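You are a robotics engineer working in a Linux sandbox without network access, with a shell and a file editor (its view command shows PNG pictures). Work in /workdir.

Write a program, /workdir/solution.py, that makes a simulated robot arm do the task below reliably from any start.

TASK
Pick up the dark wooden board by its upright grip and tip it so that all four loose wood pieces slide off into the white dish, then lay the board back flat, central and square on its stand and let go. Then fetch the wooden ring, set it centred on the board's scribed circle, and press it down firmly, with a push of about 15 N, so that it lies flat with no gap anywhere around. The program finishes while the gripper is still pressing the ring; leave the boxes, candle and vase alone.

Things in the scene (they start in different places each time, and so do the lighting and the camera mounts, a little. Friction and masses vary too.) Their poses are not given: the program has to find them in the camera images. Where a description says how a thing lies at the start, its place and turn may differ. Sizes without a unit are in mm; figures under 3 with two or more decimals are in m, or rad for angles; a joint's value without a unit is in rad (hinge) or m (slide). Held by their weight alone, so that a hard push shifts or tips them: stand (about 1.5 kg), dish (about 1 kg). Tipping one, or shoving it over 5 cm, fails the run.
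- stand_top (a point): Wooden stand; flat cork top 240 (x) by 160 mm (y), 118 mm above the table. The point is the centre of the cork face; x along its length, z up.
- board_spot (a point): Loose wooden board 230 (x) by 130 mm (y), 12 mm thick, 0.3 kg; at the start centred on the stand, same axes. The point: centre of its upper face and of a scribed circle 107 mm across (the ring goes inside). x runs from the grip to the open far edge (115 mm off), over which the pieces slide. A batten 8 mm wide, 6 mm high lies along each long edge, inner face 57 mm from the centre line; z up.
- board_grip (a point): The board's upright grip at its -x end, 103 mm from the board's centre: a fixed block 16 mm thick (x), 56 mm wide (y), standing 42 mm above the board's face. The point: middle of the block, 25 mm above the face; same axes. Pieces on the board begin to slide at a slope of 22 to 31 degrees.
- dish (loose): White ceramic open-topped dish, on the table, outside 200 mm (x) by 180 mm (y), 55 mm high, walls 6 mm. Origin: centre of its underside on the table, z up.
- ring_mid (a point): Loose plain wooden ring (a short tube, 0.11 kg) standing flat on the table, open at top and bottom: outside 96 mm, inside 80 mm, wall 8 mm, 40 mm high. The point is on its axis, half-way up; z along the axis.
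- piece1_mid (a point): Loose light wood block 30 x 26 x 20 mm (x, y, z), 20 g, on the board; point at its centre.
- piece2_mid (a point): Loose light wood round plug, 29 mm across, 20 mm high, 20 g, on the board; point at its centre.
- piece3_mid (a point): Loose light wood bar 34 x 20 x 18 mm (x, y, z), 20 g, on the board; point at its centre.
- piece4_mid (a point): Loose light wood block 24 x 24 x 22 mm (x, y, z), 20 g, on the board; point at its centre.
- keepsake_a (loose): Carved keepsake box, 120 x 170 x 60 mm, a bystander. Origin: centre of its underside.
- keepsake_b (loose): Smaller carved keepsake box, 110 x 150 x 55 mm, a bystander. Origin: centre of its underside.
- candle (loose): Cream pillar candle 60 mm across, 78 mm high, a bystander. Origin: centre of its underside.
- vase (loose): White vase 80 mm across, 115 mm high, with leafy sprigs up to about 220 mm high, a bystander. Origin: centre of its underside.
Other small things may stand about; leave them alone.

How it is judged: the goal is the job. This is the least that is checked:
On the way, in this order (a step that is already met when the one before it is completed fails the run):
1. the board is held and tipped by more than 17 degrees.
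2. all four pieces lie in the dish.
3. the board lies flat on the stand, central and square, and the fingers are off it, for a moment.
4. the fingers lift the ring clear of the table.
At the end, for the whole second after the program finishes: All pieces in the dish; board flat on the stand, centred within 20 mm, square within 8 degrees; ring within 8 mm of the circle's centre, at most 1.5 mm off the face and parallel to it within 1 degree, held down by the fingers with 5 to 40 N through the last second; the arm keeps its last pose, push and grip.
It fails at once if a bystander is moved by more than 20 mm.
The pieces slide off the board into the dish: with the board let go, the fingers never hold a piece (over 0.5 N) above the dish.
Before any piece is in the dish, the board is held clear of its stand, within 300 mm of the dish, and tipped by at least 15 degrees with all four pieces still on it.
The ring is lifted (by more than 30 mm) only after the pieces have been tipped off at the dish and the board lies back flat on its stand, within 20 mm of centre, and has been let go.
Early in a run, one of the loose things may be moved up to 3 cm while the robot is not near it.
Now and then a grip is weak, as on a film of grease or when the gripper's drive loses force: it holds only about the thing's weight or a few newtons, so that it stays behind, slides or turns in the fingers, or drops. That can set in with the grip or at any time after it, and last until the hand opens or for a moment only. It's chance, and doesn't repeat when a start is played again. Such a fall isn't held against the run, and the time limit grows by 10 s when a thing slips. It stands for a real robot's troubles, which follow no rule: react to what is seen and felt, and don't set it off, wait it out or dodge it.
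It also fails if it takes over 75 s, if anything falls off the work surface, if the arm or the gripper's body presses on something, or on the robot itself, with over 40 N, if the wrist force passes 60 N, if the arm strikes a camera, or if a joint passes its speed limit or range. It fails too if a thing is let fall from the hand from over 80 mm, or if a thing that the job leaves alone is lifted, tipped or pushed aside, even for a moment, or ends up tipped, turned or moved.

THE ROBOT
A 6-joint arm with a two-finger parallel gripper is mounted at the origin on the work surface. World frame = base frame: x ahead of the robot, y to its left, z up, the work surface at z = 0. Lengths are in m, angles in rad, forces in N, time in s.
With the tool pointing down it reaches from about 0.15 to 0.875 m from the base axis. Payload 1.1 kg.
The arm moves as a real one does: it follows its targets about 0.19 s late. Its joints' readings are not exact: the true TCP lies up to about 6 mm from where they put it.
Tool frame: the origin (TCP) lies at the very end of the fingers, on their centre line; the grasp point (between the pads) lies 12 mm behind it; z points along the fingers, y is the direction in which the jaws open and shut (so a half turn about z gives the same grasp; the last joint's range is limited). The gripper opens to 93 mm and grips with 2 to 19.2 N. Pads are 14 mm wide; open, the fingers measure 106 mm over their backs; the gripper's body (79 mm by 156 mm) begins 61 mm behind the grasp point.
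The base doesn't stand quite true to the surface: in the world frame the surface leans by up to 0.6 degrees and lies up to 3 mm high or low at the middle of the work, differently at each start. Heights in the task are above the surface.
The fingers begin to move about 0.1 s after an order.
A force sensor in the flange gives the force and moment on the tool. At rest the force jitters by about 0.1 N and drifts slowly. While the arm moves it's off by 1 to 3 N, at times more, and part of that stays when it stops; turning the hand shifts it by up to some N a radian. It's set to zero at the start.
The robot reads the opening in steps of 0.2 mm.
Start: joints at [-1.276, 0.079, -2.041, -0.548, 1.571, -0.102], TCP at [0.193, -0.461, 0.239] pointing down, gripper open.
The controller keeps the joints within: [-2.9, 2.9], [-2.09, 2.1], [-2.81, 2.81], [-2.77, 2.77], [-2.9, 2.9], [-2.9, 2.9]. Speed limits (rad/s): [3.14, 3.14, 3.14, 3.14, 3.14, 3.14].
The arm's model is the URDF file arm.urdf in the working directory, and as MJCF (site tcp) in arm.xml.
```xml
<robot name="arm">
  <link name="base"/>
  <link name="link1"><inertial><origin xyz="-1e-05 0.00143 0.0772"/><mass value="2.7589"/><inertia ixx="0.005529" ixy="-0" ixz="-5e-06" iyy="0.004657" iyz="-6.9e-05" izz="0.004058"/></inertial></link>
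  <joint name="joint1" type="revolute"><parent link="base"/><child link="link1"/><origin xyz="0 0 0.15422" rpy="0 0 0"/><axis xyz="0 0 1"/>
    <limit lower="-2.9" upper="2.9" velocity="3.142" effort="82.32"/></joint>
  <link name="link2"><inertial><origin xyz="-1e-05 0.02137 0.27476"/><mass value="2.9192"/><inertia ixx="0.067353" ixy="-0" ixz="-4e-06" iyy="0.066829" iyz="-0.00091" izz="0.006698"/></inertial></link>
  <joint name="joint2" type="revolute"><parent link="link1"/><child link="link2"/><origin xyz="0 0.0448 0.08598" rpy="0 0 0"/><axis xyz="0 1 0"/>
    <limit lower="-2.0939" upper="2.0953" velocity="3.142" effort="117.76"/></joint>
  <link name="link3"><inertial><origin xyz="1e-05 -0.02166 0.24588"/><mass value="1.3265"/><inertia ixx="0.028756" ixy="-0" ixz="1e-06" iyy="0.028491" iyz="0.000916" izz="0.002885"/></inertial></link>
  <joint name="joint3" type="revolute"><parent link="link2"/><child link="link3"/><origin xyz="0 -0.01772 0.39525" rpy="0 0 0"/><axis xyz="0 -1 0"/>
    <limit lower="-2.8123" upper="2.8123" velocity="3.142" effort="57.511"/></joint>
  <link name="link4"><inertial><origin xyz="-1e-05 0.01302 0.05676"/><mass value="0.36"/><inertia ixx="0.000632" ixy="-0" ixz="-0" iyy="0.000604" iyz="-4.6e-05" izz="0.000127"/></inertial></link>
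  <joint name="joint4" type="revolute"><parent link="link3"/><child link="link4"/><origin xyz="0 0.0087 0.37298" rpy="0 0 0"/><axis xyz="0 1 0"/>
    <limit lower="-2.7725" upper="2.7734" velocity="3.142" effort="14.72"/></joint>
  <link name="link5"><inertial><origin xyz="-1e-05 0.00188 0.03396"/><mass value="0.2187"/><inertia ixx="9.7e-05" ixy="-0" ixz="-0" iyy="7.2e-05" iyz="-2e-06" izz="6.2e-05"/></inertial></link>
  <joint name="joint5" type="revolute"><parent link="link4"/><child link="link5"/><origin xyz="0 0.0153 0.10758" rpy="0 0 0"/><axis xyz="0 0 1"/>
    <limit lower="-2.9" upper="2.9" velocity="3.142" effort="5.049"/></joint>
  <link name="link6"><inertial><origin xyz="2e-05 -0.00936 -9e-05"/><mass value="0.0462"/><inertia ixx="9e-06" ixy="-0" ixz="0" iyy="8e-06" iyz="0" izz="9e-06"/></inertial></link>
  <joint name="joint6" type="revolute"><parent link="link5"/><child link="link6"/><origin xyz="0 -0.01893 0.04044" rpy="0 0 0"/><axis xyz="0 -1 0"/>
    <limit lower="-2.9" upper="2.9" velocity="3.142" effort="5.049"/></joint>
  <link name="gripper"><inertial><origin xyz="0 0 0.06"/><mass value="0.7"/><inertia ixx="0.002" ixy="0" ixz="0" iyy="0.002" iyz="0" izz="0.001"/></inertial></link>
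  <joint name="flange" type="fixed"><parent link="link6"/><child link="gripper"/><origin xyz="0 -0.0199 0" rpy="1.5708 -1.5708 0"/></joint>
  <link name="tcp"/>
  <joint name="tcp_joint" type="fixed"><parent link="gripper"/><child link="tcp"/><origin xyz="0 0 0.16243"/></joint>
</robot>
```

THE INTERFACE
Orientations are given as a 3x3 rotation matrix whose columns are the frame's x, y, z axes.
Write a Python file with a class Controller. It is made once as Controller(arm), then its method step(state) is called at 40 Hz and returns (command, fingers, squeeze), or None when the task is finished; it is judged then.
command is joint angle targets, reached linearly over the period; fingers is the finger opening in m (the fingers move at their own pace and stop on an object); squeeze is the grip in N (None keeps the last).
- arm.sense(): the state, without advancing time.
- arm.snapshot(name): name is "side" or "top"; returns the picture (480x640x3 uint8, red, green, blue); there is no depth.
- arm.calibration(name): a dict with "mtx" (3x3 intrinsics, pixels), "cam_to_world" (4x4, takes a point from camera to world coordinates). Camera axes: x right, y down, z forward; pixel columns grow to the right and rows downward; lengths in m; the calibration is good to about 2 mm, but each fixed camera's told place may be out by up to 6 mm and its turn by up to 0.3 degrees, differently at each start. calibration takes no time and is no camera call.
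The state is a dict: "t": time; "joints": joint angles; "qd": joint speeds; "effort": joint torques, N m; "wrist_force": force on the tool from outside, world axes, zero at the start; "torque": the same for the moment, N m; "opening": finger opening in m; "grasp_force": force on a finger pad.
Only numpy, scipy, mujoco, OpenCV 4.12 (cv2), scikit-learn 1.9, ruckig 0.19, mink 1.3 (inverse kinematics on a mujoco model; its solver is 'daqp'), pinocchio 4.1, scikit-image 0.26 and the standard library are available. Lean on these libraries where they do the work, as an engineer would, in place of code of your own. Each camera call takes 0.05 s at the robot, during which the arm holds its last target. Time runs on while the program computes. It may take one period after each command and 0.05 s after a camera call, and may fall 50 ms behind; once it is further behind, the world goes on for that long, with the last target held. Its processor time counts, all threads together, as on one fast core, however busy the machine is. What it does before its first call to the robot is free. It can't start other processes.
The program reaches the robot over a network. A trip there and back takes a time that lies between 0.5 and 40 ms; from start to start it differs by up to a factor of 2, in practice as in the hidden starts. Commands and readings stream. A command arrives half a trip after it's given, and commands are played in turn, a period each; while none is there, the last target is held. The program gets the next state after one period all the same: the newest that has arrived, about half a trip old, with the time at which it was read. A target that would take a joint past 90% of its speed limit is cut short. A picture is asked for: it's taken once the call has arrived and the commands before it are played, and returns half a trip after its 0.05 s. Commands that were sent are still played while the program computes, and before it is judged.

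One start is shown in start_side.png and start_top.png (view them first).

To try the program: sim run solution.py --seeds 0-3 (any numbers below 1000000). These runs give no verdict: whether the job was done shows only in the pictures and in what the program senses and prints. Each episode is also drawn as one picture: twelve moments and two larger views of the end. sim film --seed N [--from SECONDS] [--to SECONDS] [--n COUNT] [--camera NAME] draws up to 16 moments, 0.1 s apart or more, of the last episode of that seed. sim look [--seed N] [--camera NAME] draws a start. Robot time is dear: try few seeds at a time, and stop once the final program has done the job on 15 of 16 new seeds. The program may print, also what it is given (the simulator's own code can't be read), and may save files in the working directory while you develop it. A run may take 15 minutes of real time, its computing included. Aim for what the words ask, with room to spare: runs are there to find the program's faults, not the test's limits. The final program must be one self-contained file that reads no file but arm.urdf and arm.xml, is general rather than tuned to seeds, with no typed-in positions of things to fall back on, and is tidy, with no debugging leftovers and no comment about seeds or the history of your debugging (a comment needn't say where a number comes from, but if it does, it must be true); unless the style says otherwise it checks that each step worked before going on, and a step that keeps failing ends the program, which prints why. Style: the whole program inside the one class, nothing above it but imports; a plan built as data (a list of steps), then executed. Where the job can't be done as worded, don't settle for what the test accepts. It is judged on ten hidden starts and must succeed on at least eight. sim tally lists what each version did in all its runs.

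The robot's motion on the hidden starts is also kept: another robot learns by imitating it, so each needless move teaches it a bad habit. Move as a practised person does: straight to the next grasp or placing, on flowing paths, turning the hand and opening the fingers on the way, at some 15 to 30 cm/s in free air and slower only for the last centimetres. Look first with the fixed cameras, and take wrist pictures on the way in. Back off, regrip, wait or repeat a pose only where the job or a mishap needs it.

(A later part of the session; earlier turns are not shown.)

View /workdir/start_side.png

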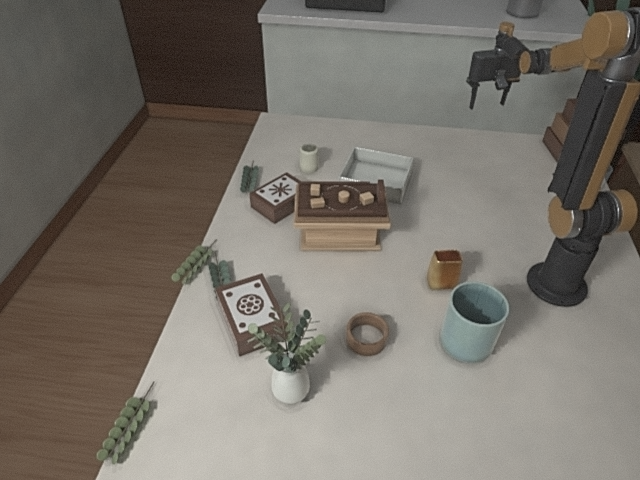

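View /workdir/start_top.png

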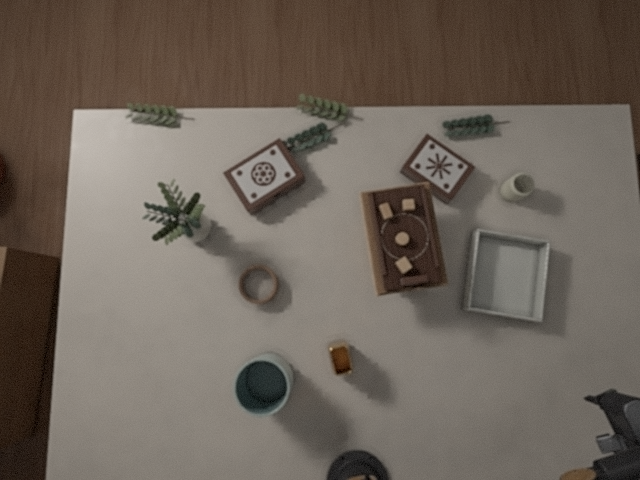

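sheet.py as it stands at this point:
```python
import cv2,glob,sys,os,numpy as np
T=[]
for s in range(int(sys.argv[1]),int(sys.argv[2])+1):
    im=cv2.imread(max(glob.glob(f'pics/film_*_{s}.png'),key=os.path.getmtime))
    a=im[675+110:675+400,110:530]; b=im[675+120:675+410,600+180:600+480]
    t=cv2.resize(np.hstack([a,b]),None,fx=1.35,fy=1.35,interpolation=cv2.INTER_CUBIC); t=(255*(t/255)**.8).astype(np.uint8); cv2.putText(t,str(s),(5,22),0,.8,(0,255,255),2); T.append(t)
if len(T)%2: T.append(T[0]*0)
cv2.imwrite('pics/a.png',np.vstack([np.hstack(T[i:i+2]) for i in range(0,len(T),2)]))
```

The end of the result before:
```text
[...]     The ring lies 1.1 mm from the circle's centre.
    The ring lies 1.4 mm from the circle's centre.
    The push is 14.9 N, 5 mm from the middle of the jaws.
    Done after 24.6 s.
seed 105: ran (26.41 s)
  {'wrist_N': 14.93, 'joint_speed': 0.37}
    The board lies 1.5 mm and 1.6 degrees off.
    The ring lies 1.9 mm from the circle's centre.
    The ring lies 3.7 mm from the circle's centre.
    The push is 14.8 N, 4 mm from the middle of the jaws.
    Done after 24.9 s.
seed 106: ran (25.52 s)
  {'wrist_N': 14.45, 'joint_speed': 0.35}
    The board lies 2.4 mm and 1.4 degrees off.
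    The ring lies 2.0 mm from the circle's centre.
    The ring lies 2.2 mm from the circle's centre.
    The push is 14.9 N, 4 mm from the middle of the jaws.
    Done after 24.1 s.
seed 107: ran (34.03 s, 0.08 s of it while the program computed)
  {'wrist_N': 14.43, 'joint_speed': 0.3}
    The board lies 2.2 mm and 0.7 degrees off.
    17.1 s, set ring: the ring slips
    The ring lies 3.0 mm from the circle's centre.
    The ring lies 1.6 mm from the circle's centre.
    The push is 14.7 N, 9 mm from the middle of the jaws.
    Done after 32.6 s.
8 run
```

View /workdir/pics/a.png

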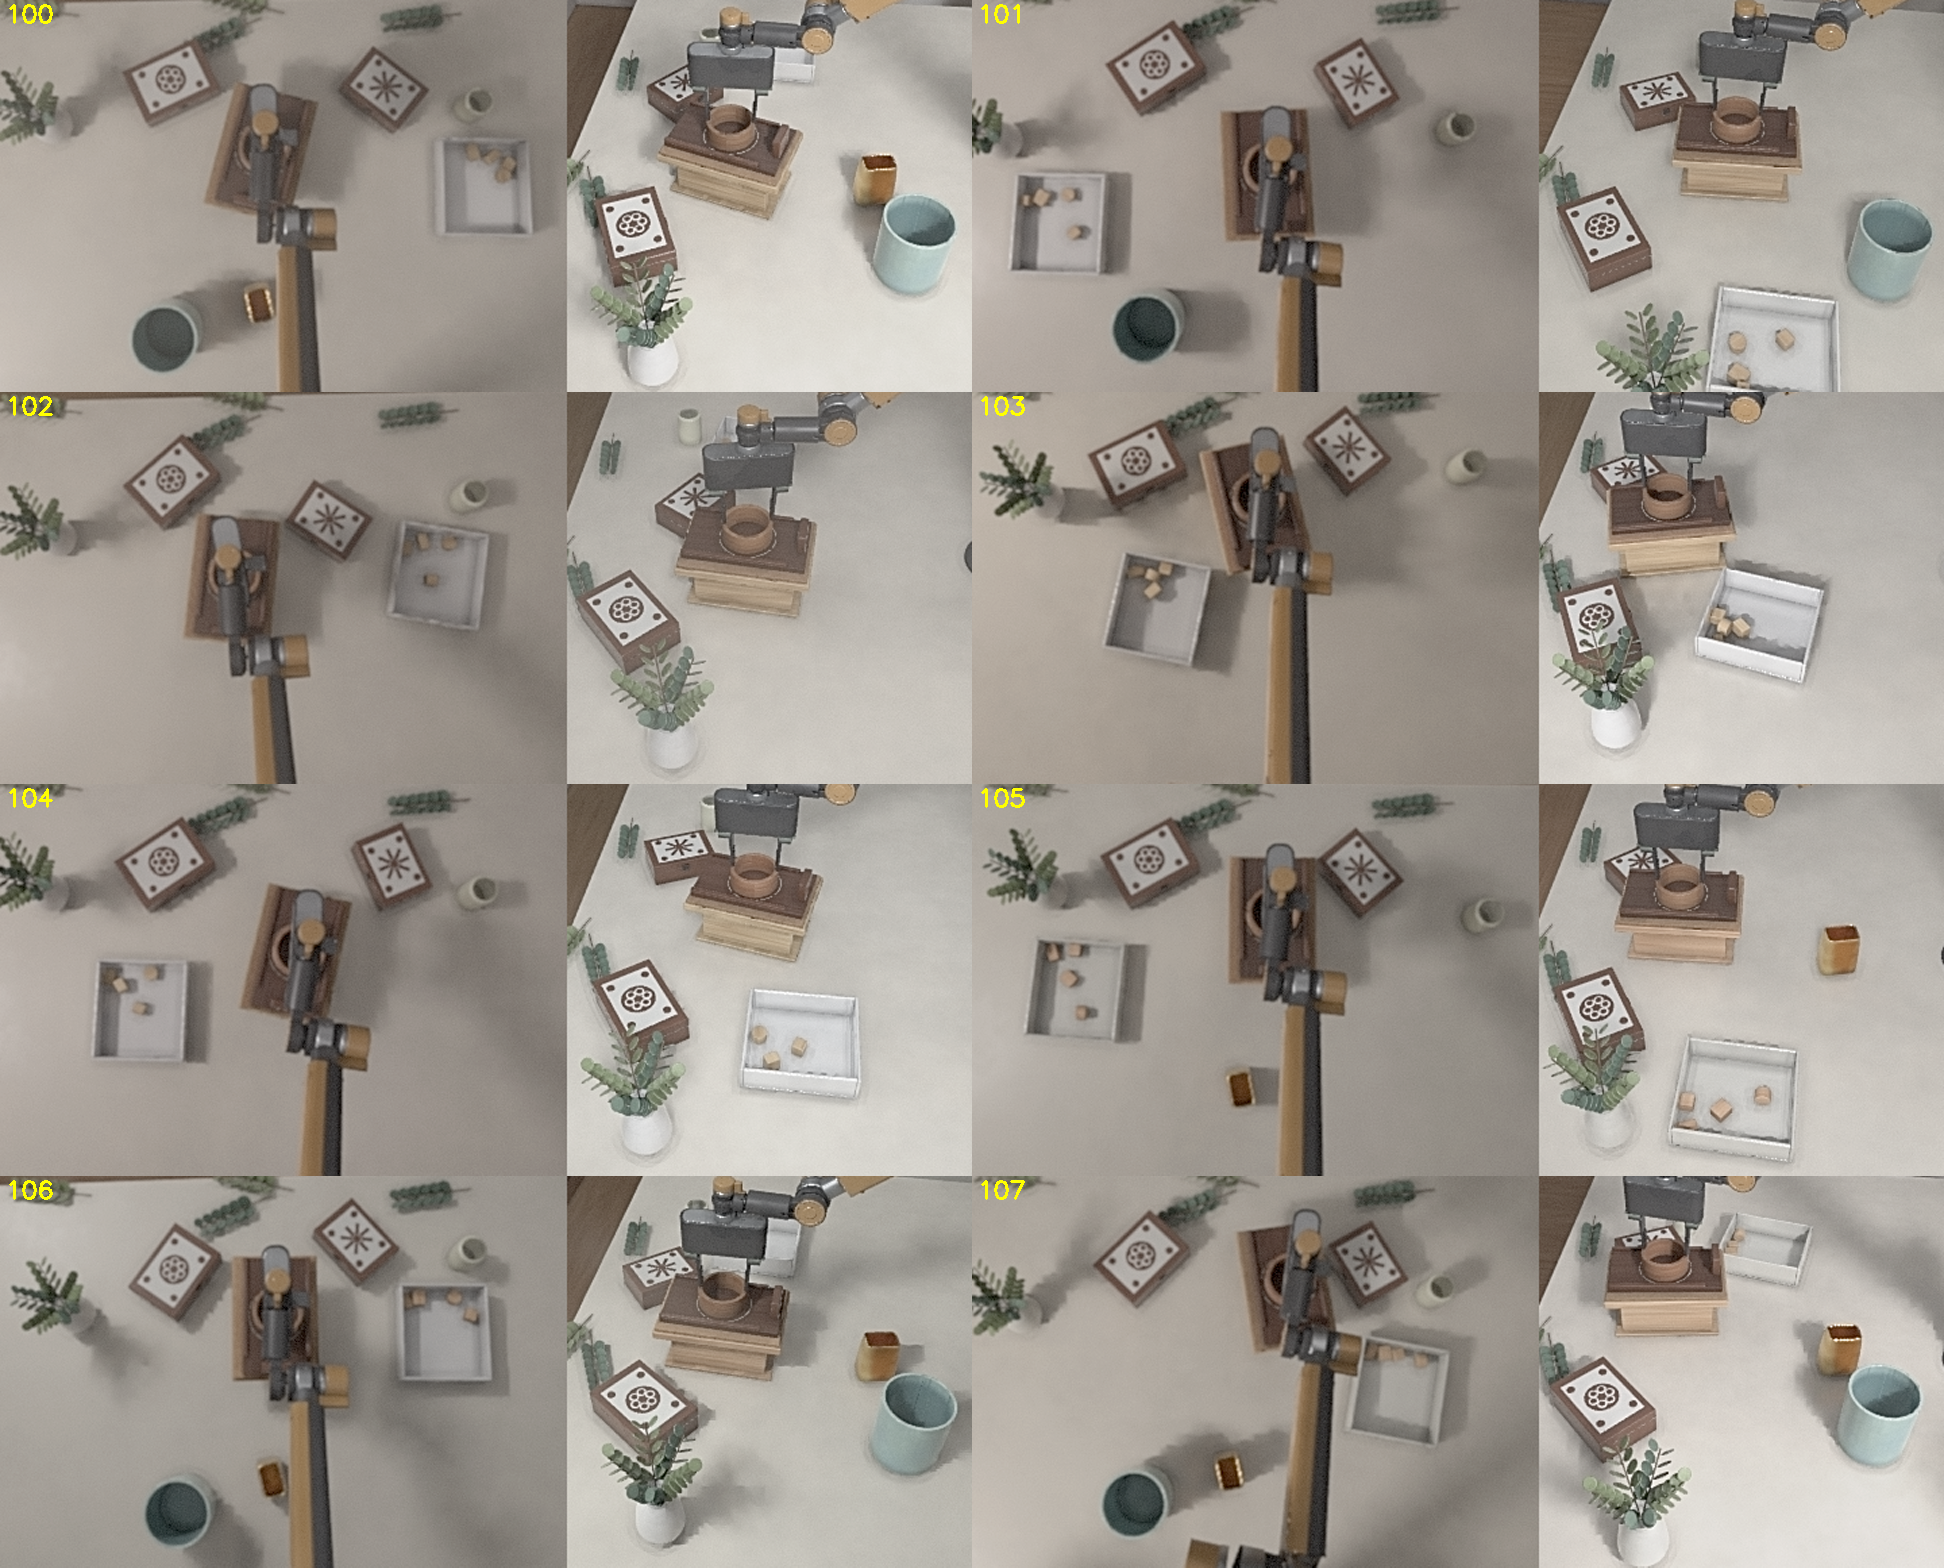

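```bash
cd /workdir; sed -n '505,860p' solution.py; sim run solution.py --seeds 108-115 | grep -v drawn | sed 's/peaks (.*): //' | grep -v printed; python sheet.py 108 115
```

View /workdir/pics/a.png

```text
    def travel(self, hand, blend=0.0):
        """Up, over and down to a pose in one flowing arc."""
        if np.linalg.norm((hand - self.goal)[:2]) > 0.02:
            if self.goal[2] < self.TRAVEL_Z - 0.01:
                yield from self.glide(self.raised(self.goal, self.TRAVEL_Z - self.goal[2]), blend=0.42)
            yield from self.glide(self.raised(hand, self.TRAVEL_Z - hand[2]), blend=0.42)
        yield from self.glide(hand, blend=blend)

    def touch_down(self, hand, margin, force, speed=0.12):
        """Lower the hand, slowly from `margin` above the expected pose, until it feels `force`."""
        unloaded = self.wrench()
        strokes = itertools.chain(self.glide(self.raised(hand, margin), speed, blend=0.05),
                                  self.glide(self.raised(hand, -0.02), 0.016), self.wait(0.2))
        touched = yield from self.watched(strokes, lambda: self.state["wrist_force"][2] - unloaded[2] > force
                                          and self.wrench()[2] - unloaded[2] > force / 2)
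        if touched:
            self.goal[2] = self.tcp[2, 3] + 0.0005
        return touched

    def close_on(self, width):
        """Close on something `width` thick; a grip that feels weak is taken afresh."""
        for _ in range(2):
            self.fingers = 0.0
            firm = 0
            for _ in range(round(0.6 / self.DT)):
                yield
                firm = firm + 1 if self.state["grasp_force"] > self.FIRM else 0
                if firm == 3:
                    break
            self.held_width, self.held_at = self.state["opening"], self.goal.copy()
            if abs(self.held_width - width) > 0.003:
                return "the fingers missed their hold"
            if firm:
                return None
            self.fingers = width + 0.012
            yield from self.wait(0.3)
        return "the grip is weak"

    def set_down(self, hand):
        """Bring a slipping thing down quickly; stop if it leaves the fingers first."""
        above = self.raised(hand, np.clip(self.goal[2] - hand[2], 0.015, 0.045))
        strokes = itertools.chain(self.glide(above, 0.25, accel=2.0, blend=0.1), self.touch_down(hand, 0.012, 4.0, 0.06))
        yield from self.watched(strokes, lambda: self.state["opening"] < self.held_width - 0.003)

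    def step_back(self):
        """Let go, rise and move aside, out of both cameras' way."""
        self.push = 0.0
        if self.fingers < 0.04:
            self.fingers = 0.04
            yield from self.wait(0.25)
        x, y, _, yaw, _ = self.goal
        x, y = max(x - 0.08, 0.28), max(y - 0.24, self.AREA[2])
        yaw = np.clip(yaw, np.arctan2(y, x) - 2.6, np.arctan2(y, x) + 0.9)
        yield from self.travel(np.array([x, y, self.TRAVEL_Z, yaw, 0.0]))
        yield from self.wait(0.1)

    def halt(self):
        self.goal = self.commanded()
        self.strokes = []

    def wait(self, seconds):
        for _ in range(round(seconds / self.DT)):
            yield

    @staticmethod
    def raised(hand, height):
        return hand + np.array([0, 0, height, 0, 0])

    def place(self, points, pose, pitch=0.0):
        T = self.frame(pose, pitch)
        return np.asarray(points) @ T[:3, :3].T + T[:3, 3]

    # ---- Seeing

    def look(self, name):
        """A picture as two planes, log brightness and warmth (log red/blue), with its projection."""
        rgb = cv2.GaussianBlur(self.arm.snapshot(name).astype(np.float32), (0, 0), 0.6) + 4
        r, g, b = cv2.split(cv2.log(rgb))
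        cal = self.arm.calibration(name)
        to_world = np.asarray(cal["cam_to_world"])
        return {"planes": np.vstack([(r + g + b) / 3, r - b]), "green": g - (r + b) / 2,
                "eye": to_world[:3, 3], "focal": cal["mtx"][0][0],
                "proj": np.asarray(cal["mtx"]) @ np.linalg.inv(to_world)[:3]}

    @staticmethod
    def frame(pose, pitch=0.0):
        """4x4 frame of a pose (x, y, z, yaw); a positive pitch lowers its +x end."""
        T = np.eye(4)
        T[:3, :3] = Rotation.from_euler("ZY", [pose[3], pitch]).as_matrix()
        T[:3, 3] = pose[:3]
        return T

    def rectify(self, view, T, box, res):
        """Both planes resampled on the xy plane of frame T; rows run along x, columns along y."""
        H = view["proj"] @ T @ np.array([[0, res, box[0]], [res, 0, box[2]], [0, 0, 0], [0, 0, 1]])
        size = (round((box[3] - box[2]) / res) + 1, round((box[1] - box[0]) / res) + 1)
        return [cv2.warpPerspective(p, H, size, flags=cv2.INTER_LINEAR | cv2.WARP_INVERSE_MAP,
                                    borderMode=cv2.BORDER_REPLICATE) for p in np.split(view["planes"], 2)]

    def table_map(self, view, z, res):
        """The work area at height z: brightness and warmth relative to the bare table."""
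        planes = self.rectify(view, self.frame([0, 0, z, 0]), self.AREA, res)
        return [p - np.median(p[::4, ::4]) for p in planes]

    def peaks(self, image, res, count):
        """The (x, y) of the highest separate peaks of a table map."""
        for _ in range(count):
            row, col = np.unravel_index(image.argmax(), image.shape)
            yield self.AREA[0] + row * res, self.AREA[2] + col * res
            cv2.circle(image, (int(col), int(row)), round(0.06 / res), float(image.min()), -1)

    @staticmethod
    def marks(points, step, plane, contrast, line=False, weight=1.0):
        """Outline samples: an edge whose plane falls along `step`, or a thin line that stands out."""
        probes = (points, points + step, points - step) if line else (points - step, points + step, points + step)
        return np.hstack([*probes, np.tile([plane, contrast, weight], (len(points), 1))])

    @staticmethod
    def rectangle(half_x, half_y, z, spacing=0.008):
        """Points along a rectangle's sides and their outward normals."""
        points, normals = [], []
        for axis, sign in itertools.product((0, 1), (-1, 1)):
            half = (half_x, half_y)
            for t in np.linspace(-0.92, 0.92, round(2 * half[1 - axis] / spacing)):
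                normals.append(sign * np.eye(3)[axis])
                points.append(normals[-1] * half[axis] + np.eye(3)[1 - axis] * t * half[1 - axis] + [0, 0, z])
        return np.array(points), np.array(normals)

    @staticmethod
    def spokes(count):
        angle = np.linspace(0, 2 * np.pi, count, endpoint=False)
        return np.column_stack([np.cos(angle), np.sin(angle), np.zeros(count)])

    def eye_in(self, view, pose):
        T = self.frame(pose)
        return (view["eye"] - T[:3, 3]) @ T[:3, :3]

    def silhouette(self, view, pose, points, normals, depth):
        """Move upper-edge points down by `depth` where the camera sees the wall below them."""
        facing = np.sum((self.eye_in(view, pose) - points) * normals, axis=1) > 0
        return points - np.outer(facing, [0, 0, depth])

    def stand_marks(self, view, pose):
        points, normals = self.rectangle(*self.STAND[:2], 0)
        points = self.silhouette(view, pose, points, normals, 0.015)
        return self.marks(points, 0.003 * normals, self.WARMTH, 0.25)

    def board_marks(self, view, pose):
        ray = self.spokes(72)
        circle = self.marks(self.CIRCLE_R * ray, 0.004 * ray, self.LIGHT, 0.2, line=True, weight=2)
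        points, normals = self.rectangle(*self.BOARD[:2], 0)
        batten = (normals[:, 1] != 0) & (points[:, 0] > -0.085)
        depth = self.BOARD[2] + 0.006 * batten
        points[:, 2] += 0.006 * batten
        facing = np.sum((self.eye_in(view, pose) - points) * normals, axis=1) > 0
        points[:, 2] -= facing * depth
        return np.vstack([circle, self.marks(points, -0.0025 * normals, self.LIGHT, 0.3)])

    def dish_marks(self, view, pose):
        points, normals = self.rectangle(self.DISH[0] - 0.003, self.DISH[1] - 0.003, self.DISH[2])
        return self.marks(points, 0.006 * normals, self.LIGHT, 0.1, line=True)

    def ring_marks(self, view, pose):
        """The ring's outline and hole against the table."""
        ray = self.spokes(48)
        up = [0, 0, self.RING_H]
        outer = self.silhouette(view, pose, self.RING_OUT * ray + up, ray, self.RING_H)
        inner = self.silhouette(view, pose, self.RING_IN * ray + up, -ray, self.RING_H)
        return np.vstack([self.marks(outer, 0.003 * ray, self.WARMTH, 0.25),
                          self.marks(inner, -0.003 * ray, self.WARMTH, 0.25)])

    def rim_marks(self, view, pose):
        """The ring's light rim over the dark board: those of its edges that hide the wall below them."""
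        ray = self.spokes(64)
        near = (ray @ self.eye_in(view, pose) > 0)[:, None]
        points = np.where(near, self.RING_IN, self.RING_OUT) * ray + [0, 0, self.RING_H]
        return self.marks(points, np.where(near, -0.0025, 0.0025) * ray, self.LIGHT, 0.3)

    def ring_on_board_marks(self, view, pose):
        """The ring's outline from the side: warm against all else, and its near wall light against the board."""
        ray = self.spokes(64)
        up = [0, 0, self.RING_H]
        outer = self.silhouette(view, pose, self.RING_OUT * ray + up, ray, self.RING_H)
        near = outer[:, 2] < self.RING_H / 2
        return np.vstack([self.marks(outer, 0.003 * ray, self.WARMTH, 0.25),
                          self.marks(outer[near], 0.0025 * ray[near], self.LIGHT, 0.4),
                          self.marks(self.RING_IN * ray[near] + up, -0.0025 * ray[near], self.LIGHT, 0.4)])

    def match(self, view, marks, poses):
        """How well the marks agree with the picture at each pose (x, y, z, yaw[, pitch, roll]); 1 is best."""
        T = np.tile(np.eye(4), (len(poses), 1, 1))
        T[:, :3, :3] = Rotation.from_euler("ZYX"[:poses.shape[1] - 3], poses[:, 3:]).as_matrix()
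        T[:, :3, 3] = poses[:, :3]
        points = np.vstack([marks[:, :9].reshape(-1, 3).T, np.ones(3 * len(marks))])
        u, v, w = np.moveaxis((view["proj"] @ T).astype(np.float32) @ points.astype(np.float32), 1, 0)
        rows = len(view["planes"]) // 2
        v = np.clip(v / w, 0, rows - 1) + rows * np.repeat(marks[:, 9], 3).astype(np.float32)
        seen = cv2.remap(view["planes"], u / w, v, cv2.INTER_LINEAR).reshape(len(poses), -1, 3)
        rise = seen[..., 0] - np.maximum(seen[..., 1], seen[..., 2])
        return np.tanh(np.maximum(rise / marks[:, 10].astype(np.float32), -0.3)) @ marks[:, 11] / marks[:, 11].sum()

    def fit(self, view, model, pose, span, turn=0.0):
        """Search x, y within `span` and yaw within `turn`, then climb to the best match: (pose, match)."""
        pose = np.array(pose, float)
        marks = model(view, pose)
        step = np.array([0.003, 0.003, 1, 0.05])
        counts = np.ceil(np.array([*np.broadcast_to(span, 2), 0, turn]) / step).astype(int)
        poses = pose + self.lattice(counts) * step
        pose = poses[self.match(view, marks[::3 if len(poses) > 1500 else 1], poses).argmax()]
        if turn:
            poses = pose + np.outer(np.arange(-0.2, 0.2, 0.02), [0, 0, 0, 1])
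            pose = poses[self.match(view, marks, poses).argmax()]
        around = self.lattice(np.minimum(counts, 1))
        step *= [0.5, 0.5, 0.5, 0.3]
        for _ in range(14):
            scores = self.match(view, marks, pose + around * step)
            move = around[scores.argmax()]
            pose = pose + move * step
            if not move.any():
                step /= 2
                if step[0] < 0.0003:
                    break
        return pose, scores.max()

    @staticmethod
    def lattice(counts):
        return np.stack(np.meshgrid(*[np.arange(-n, n + 1) for n in counts]), -1).reshape(-1, len(counts))

    def track(self, model, pose, least, turn=0.0):
        """A thing's pose in the latest top picture, in case it was moved; the old pose if it is hidden."""
        found, seen = self.fit(self.top, model, pose, 0.036, turn)
        return found if seen > least else pose

    def largest_patch(self, mask, res, width):
        """Centre and yaw, pointing away from the robot, of the largest part of a table map that is `width` wide."""
        disc = cv2.getStructuringElement(cv2.MORPH_ELLIPSE, (round(width / res) | 1,) * 2)
        solid = cv2.morphologyEx(mask.astype(np.uint8), cv2.MORPH_OPEN, disc)
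        outlines = cv2.findContours(solid, cv2.RETR_EXTERNAL, cv2.CHAIN_APPROX_SIMPLE)[0]
        if not outlines:
            return None
        corners = cv2.boxPoints(cv2.minAreaRect(max(outlines, key=cv2.contourArea)))
        corners = corners[:, ::-1] * res + [self.AREA[0], self.AREA[2]]
        centre = corners.mean(axis=0)
        along = max(np.diff(corners[:3], axis=0), key=np.linalg.norm)
        along *= np.sign(along @ centre)
        return *centre, np.arctan2(along[1], along[0])

    def find_stand(self, view):
        """The stand with its board is the largest solid patch of wood."""
        warmth = self.table_map(view, self.STAND[2], 0.004)[1]
        patch = self.largest_patch(cv2.blur(warmth, (5, 5)) > 0.13, 0.004, 0.116)
        if patch is None:
            return None, 0.0
        return self.fit(view, self.stand_marks, [*patch[:2], self.STAND[2], patch[2]], 0.012, 0.15)

    def find_fallen_board(self, top, side):
        """The pose (x, y, z, yaw, pitch, roll) of the dark board that both cameras agree on."""
        light, warmth = [cv2.blur(p, (5, 5)) for p in self.table_map(top, 0.05, 0.004)]
        patch = self.largest_patch((warmth > 0.13) & (light < -0.4), 0.004, 0.076)
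        if patch is None:
            return None, 0.0
        x, y, yaw = patch
        views = ((top, np.zeros(6)), (side, np.append(self.side_shift, [0, 0])))
        points, normals = self.rectangle(*self.BOARD[:2], -0.003, 0.015)
        broad = [self.marks(points, -reach * normals, self.LIGHT, 0.4, weight=0.7) for reach in (0.008, 0.016)]
        marks = [np.vstack([self.board_marks(view, [x, y, 0.05, yaw])[::2], *broad]) for view, _ in views]

        def mismatch(poses):
            return -sum(self.match(view, m, poses.T + shift) for (view, shift), m in zip(views, marks))

        bounds = [(x - 0.04, x + 0.04), (y - 0.04, y + 0.04), (0.0, 0.16),
                  (yaw - 0.3, yaw + 0.3), (-0.7, 0.7), (-0.5, 0.5)]
        pose = differential_evolution(mismatch, bounds, popsize=20, maxiter=70, tol=0.003, polish=False,
                                      vectorized=True, updating="deferred", rng=0).x
        scores = [self.match(view, self.board_marks(view, pose), pose[None] + shift) for view, shift in views]
        return pose, np.mean(scores)

    def find_dish(self, view):
        """The dish is a bright patch, cooler than the table, inside a thin light rim."""
        light, warmth = self.table_map(view, self.DISH[2], 0.004)
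        cool = cv2.blur(np.clip(-warmth / 0.05, -1, 1) * (light > -0.6), (43, 43))
        fits = []
        for xy in self.peaks(cool, 0.004, 4):
            fits.append(self.fit(view, self.dish_marks, [*xy, 0, 0], 0.021, np.pi / 2))
            if fits[-1][1] > 0.25:
                break
        return max(fits, key=lambda found: found[1])

    def find_ring(self, view):
        res = 0.004
        warmth = self.table_map(view, self.RING_H / 2, res)[1]
        r = np.hypot(*np.mgrid[-17:18, -17:18]) * res
        shape = 2.0 * (abs(r - 0.044) < 0.005) - (r < 0.03) - 0.6 * (abs(r - 0.063) < 0.005)
        ringlike = cv2.filter2D(np.clip(warmth / 0.3, 0, 1), -1, shape)
        fits = [self.fit(view, self.ring_marks, [*xy, 0, 0], 0.006) for xy in self.peaks(ringlike, res, 2)]
        return max(fits, key=lambda found: found[1])

    @staticmethod
    def pixels(view, points):
        u, v, w = view["proj"] @ np.vstack([points.T, np.ones(len(points))])
        return np.column_stack([u / w, v / w]).round().astype(np.int32)

    def covered(self, view, points):
        """Mask of the picture's part that lies within the hull of these points."""
        mask = np.zeros(view["green"].shape, np.uint8)
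        return cv2.fillConvexPoly(mask, cv2.convexHull(self.pixels(view, points)), 1) > 0

    def dish_outline(self):
        points = self.rectangle(self.DISH[0] + 0.005, self.DISH[1] + 0.005, 0, 0.05)[0]
        return self.place(np.vstack([points, points + [0, 0, self.DISH[2]]]), self.dish)

    def ring_outline(self, ring):
        points = (self.RING_OUT + 0.008) * self.spokes(16) + ring[:3]
        return np.vstack([points, points + [0, 0, self.RING_H]])

    def room_map(self, view, also=None, except_for=None):
        """A function giving the least room around some points: their distance from anything coloured."""
        warmth, green = [cv2.blur(p, (3, 3)) for p in (np.split(view["planes"], 2)[1], view["green"])]
        table = self.covered(view, np.array([[x, y, 0] for x in self.AREA[:2] for y in self.AREA[2:]]))
        warmth, green = warmth - np.median(warmth[table][::16]), green - np.median(green[table][::16])
        bare = (abs(warmth) < 0.13) & (green < 0.04)
        if also is not None:
            bare &= ~self.covered(view, also)
        if except_for is not None:
            bare |= self.covered(view, except_for)
        bare = cv2.medianBlur(bare.astype(np.uint8), 3)
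        distance = cv2.distanceTransform(bare, cv2.DIST_L2, 3) - cv2.distanceTransform(1 - bare, cv2.DIST_L2, 3)

        def room(points):
            u, v = np.clip(self.pixels(view, points), 0, np.array(distance.shape[::-1]) - 1).T
            return np.min(distance[v, u] * (view["eye"][2] - points[:, 2])) / view["focal"]

        return room

    def is_empty(self, view, board, pitch):
        """Whether the board's face shows no patch of light wood."""
        face = np.array([[x, y, 0.008] for x in (-0.078, 0.097) for y in (-0.045, 0.045)])
        inside = self.covered(view, self.place(face, board, pitch))
        light, warmth = np.split(view["planes"], 2)
        wood = inside & (light > np.median(light[inside]) + 0.35) & (warmth > 0.25)
        return cv2.erode(wood.astype(np.uint8), np.ones((3, 3))).sum() < 6

    def count_pieces(self, top):
        """How many pieces' worth of wood lies in the dish, and how many new piece-like patches lie outside it."""
        now, before = [np.split(view["planes"], 2)[1] for view in (top, self.overview)]
        in_dish = self.covered(top, self.dish_outline())
        white = np.median(now[in_dish])
        piece_area = self.PIECE_AREA * (top["focal"] / top["eye"][2]) ** 2
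        known = cv2.dilate((before > white + 0.2).astype(np.uint8), np.ones((5, 5))) > 0
        known |= in_dish | self.covered(top, self.ring_outline(self.ring))
        links = np.vstack([self.actual.data.xpos, self.tcp[:3, 3]])
        for ends in zip(links, links[1:]):
            known |= self.covered(top, np.vstack([end + 0.11 * self.spokes(8) for end in ends]))
        fresh = ((now > white + 0.2) & ~known).astype(np.uint8)
        areas = cv2.connectedComponentsWithStats(fresh)[2][1:, cv2.CC_STAT_AREA] / piece_area
        return np.sum(in_dish & (now > white + 0.15)) / piece_area, np.sum((areas > 0.6) & (areas < 5))
seed 108: ran (25.71 s, 0.08 s of it while the program computed)
  {'wrist_N': 15.46, 'joint_speed': 0.34}
    The board lies 2.5 mm and 0.5 degrees off.
    The ring lies 2.3 mm from the circle's centre.
    The ring lies 3.0 mm from the circle's centre.
    The push is 15.6 N, 10 mm from the middle of the jaws.
    Done after 24.2 s.
seed 109: ran (26.57 s, 0.09 s of it while the program computed)
  {'wrist_N': 15.37, 'joint_speed': 0.27}
    The board lies 1.5 mm and 0.4 degrees off.
    The ring lies 1.4 mm from the circle's centre.
    The ring lies 1.4 mm from the circle's centre.
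    The push is 15.9 N, 7 mm from the middle of the jaws.
    Done after 25.1 s.
seed 110: ran (26.26 s, 0.08 s of it while the program computed)
  {'wrist_N': 16.03, 'joint_speed': 0.36}
    The board lies 1.9 mm and 1.4 degrees off.
    The ring lies 0.8 mm from the circle's centre.
    The ring lies 2.7 mm from the circle's centre.
    The push is 13.9 N, 1 mm from the middle of the jaws.
    Done after 24.8 s.
seed 111: ran (27.1 s, 0.05 s of it while the program computed)
  {'wrist_N': 16.17, 'joint_speed': 0.32}
    The board lies 3.1 mm and 0.2 degrees off.
    The ring lies 0.8 mm from the circle's centre.
    The ring lies 3.8 mm from the circle's centre.
    The push is 14.8 N, 6 mm from the middle of the jaws.
    Done after 25.6 s.
seed 112: ran (25.78 s, 0.07 s of it while the program computed)
  {'wrist_N': 16.8, 'joint_speed': 0.51}
    The board lies 2.4 mm and 0.9 degrees off.
    The ring lies 0.8 mm from the circle's centre.
    The ring lies 1.4 mm from the circle's centre.
    The push is 14.6 N, 2 mm from the middle of the jaws.
    Done after 24.3 s.
seed 113: ran (26.9 s, 0.08 s of it while the program computed)
  {'wrist_N': 17.44, 'joint_speed': 0.28}
    The board lies 2.0 mm and 0.2 degrees off.
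    The ring lies 1.4 mm from the circle's centre.
    The ring lies 2.5 mm from the circle's centre.
    The push is 16.4 N, 1 mm from the middle of the jaws.
    Done after 25.4 s.
seed 114: ran (27.37 s, 0.08 s of it while the program computed)
  {'wrist_N': 15.94, 'joint_speed': 0.31}
    The board lies 2.4 mm and 0.4 degrees off.
    The ring lies 0.8 mm from the circle's centre.
    The ring lies 3.0 mm from the circle's centre.
    The push is 15.8 N, 4 mm from the middle of the jaws.
    Done after 25.9 s.
seed 115: ran (26.77 s, 0.09 s of it while the program computed)
  {'wrist_N': 15.32, 'joint_speed': 0.34}
    The board lies 1.5 mm and 0.2 degrees off.
    The ring lies 0.8 mm from the circle's centre.
    The ring lies 1.6 mm from the circle's centre.
    The push is 15.6 N, 10 mm from the middle of the jaws.
    Done after 25.3 s.
8 run
```

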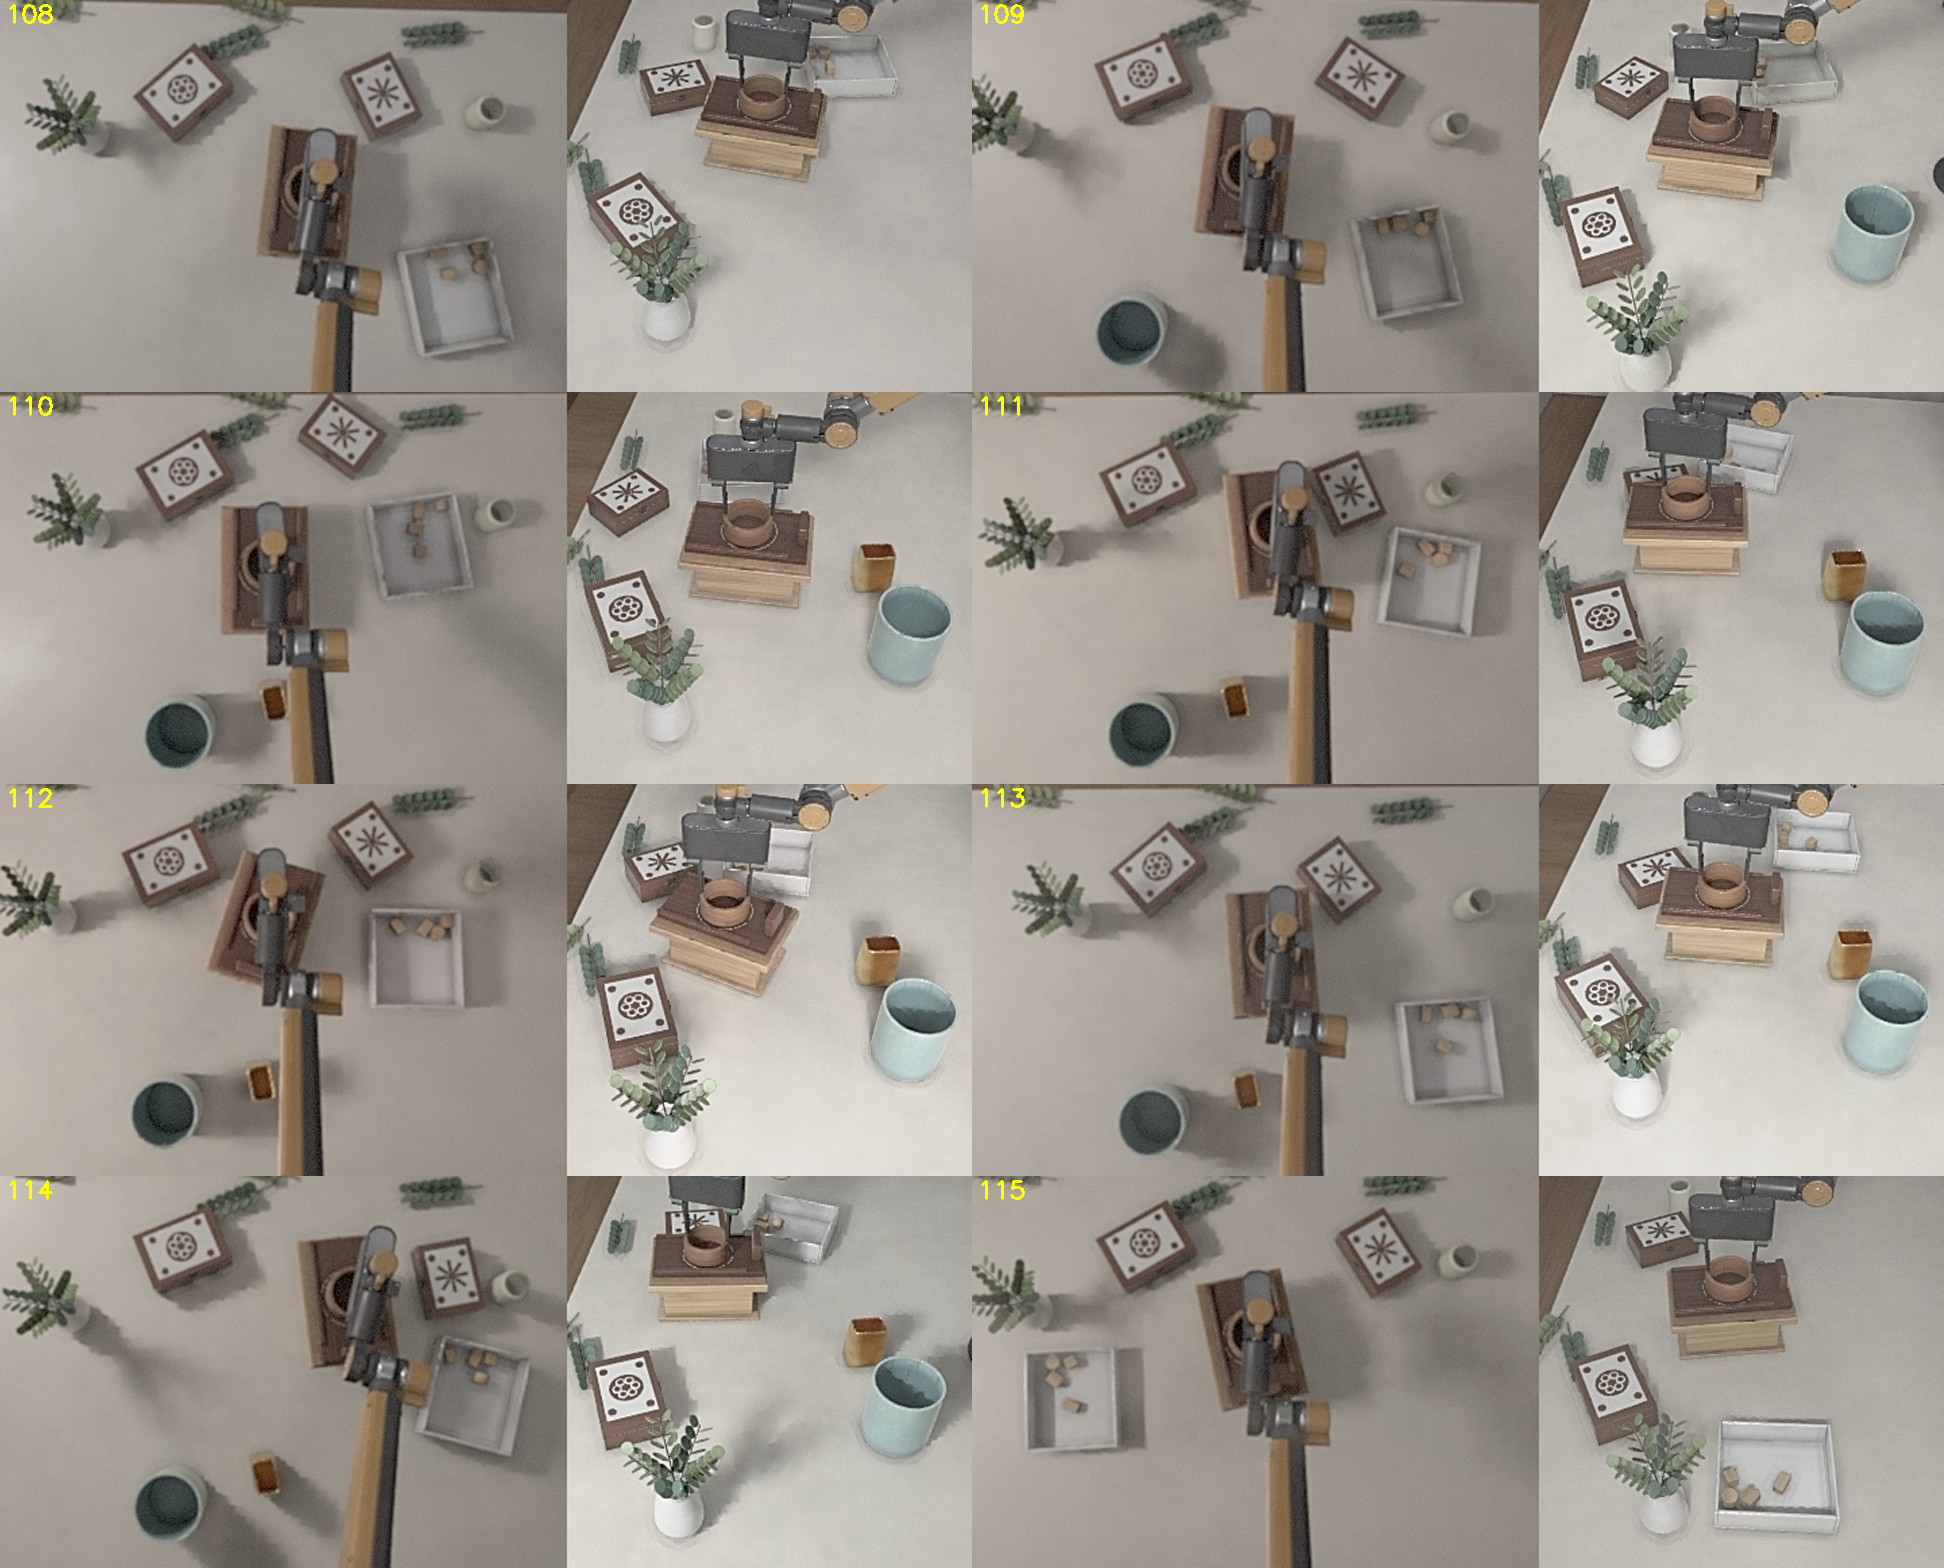

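```bash
cd /workdir; python - <<'E'
import cv2,glob,os,numpy as np
T=[]
for s,(u,v) in((106,(445,1330-1176)),(107,(1400-972,1385-1176)),(100,(485,180))):
    im=cv2.imread(max(glob.glob(f'pics/film_*_{s}.png'),key=os.path.getmtime))
    T.append(cv2.resize(cv2.getRectSubPix(im,(100,100),(110+u/1.35,785+v/1.35)),None,fx=5,fy=5,interpolation=cv2.INTER_CUBIC))
cv2.imwrite('pics/a.png',(255*(np.hstack(T)/255)**.7).astype(np.uint8))
E
sim film --seed 107 --from 16.6 --to 24 --n 16; cp $(ls -t pics/part_*_107.png | head -1) pics/b.png; sim tally | tail -30
```

View /workdir/pics/a.png

View /workdir/pics/b.png

```text
picture: /workdir/pics/part_3_107.png
versions 1-7: 40 runs
version 8, dev.py: 1 runs, on seeds 16; peak wrist force 10 N, highest fall 51 mm, largest shift of a thing to be left alone 0 mm
version 9, dev.py: 1 runs, on seeds 17; peak wrist force 4 N, highest fall 43 mm, largest shift of a thing to be left alone 0 mm
version 10, dev.py: 1 runs, on seeds 16; peak wrist force 26 N, highest fall 49 mm, largest shift of a thing to be left alone 0 mm
version 11, dev.py: 1 runs, on seeds 17; peak wrist force 27 N, highest fall 35 mm, largest shift of a thing to be left alone 0 mm
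version 12, dev.py: 1 runs, on seeds 18; peak wrist force 16 N, highest fall 44 mm, largest shift of a thing to be left alone 0 mm
version 13, dev.py: 1 runs, on seeds 16; peak wrist force 40 N, highest fall 36 mm, largest shift of a thing to be left alone 0 mm
version 14, dev.py: 1 runs, on seeds 19; peak wrist force 15 N, highest fall 44 mm, largest shift of a thing to be left alone 0 mm
version 15, dev.py: 1 runs, on seeds 20; peak wrist force 16 N, highest fall 46 mm, largest shift of a thing to be left alone 0 mm
version 16, dev.py: 1 runs, on seeds 21; peak wrist force 14 N, highest fall 45 mm, largest shift of a thing to be left alone 0 mm
version 17, dev.py: 1 runs, on seeds 22; peak wrist force 18 N, highest fall 46 mm, largest shift of a thing to be left alone 0 mm
version 18, dev.py: 1 runs, on seeds 23; peak wrist force 15 N, highest fall 50 mm, largest shift of a thing to be left alone 0 mm
version 19, solution.py as it stands: 16 runs, on seeds 100-115; peak wrist force 18 N, highest fall 72 mm, largest shift of a thing to be left alone 0 mm
```

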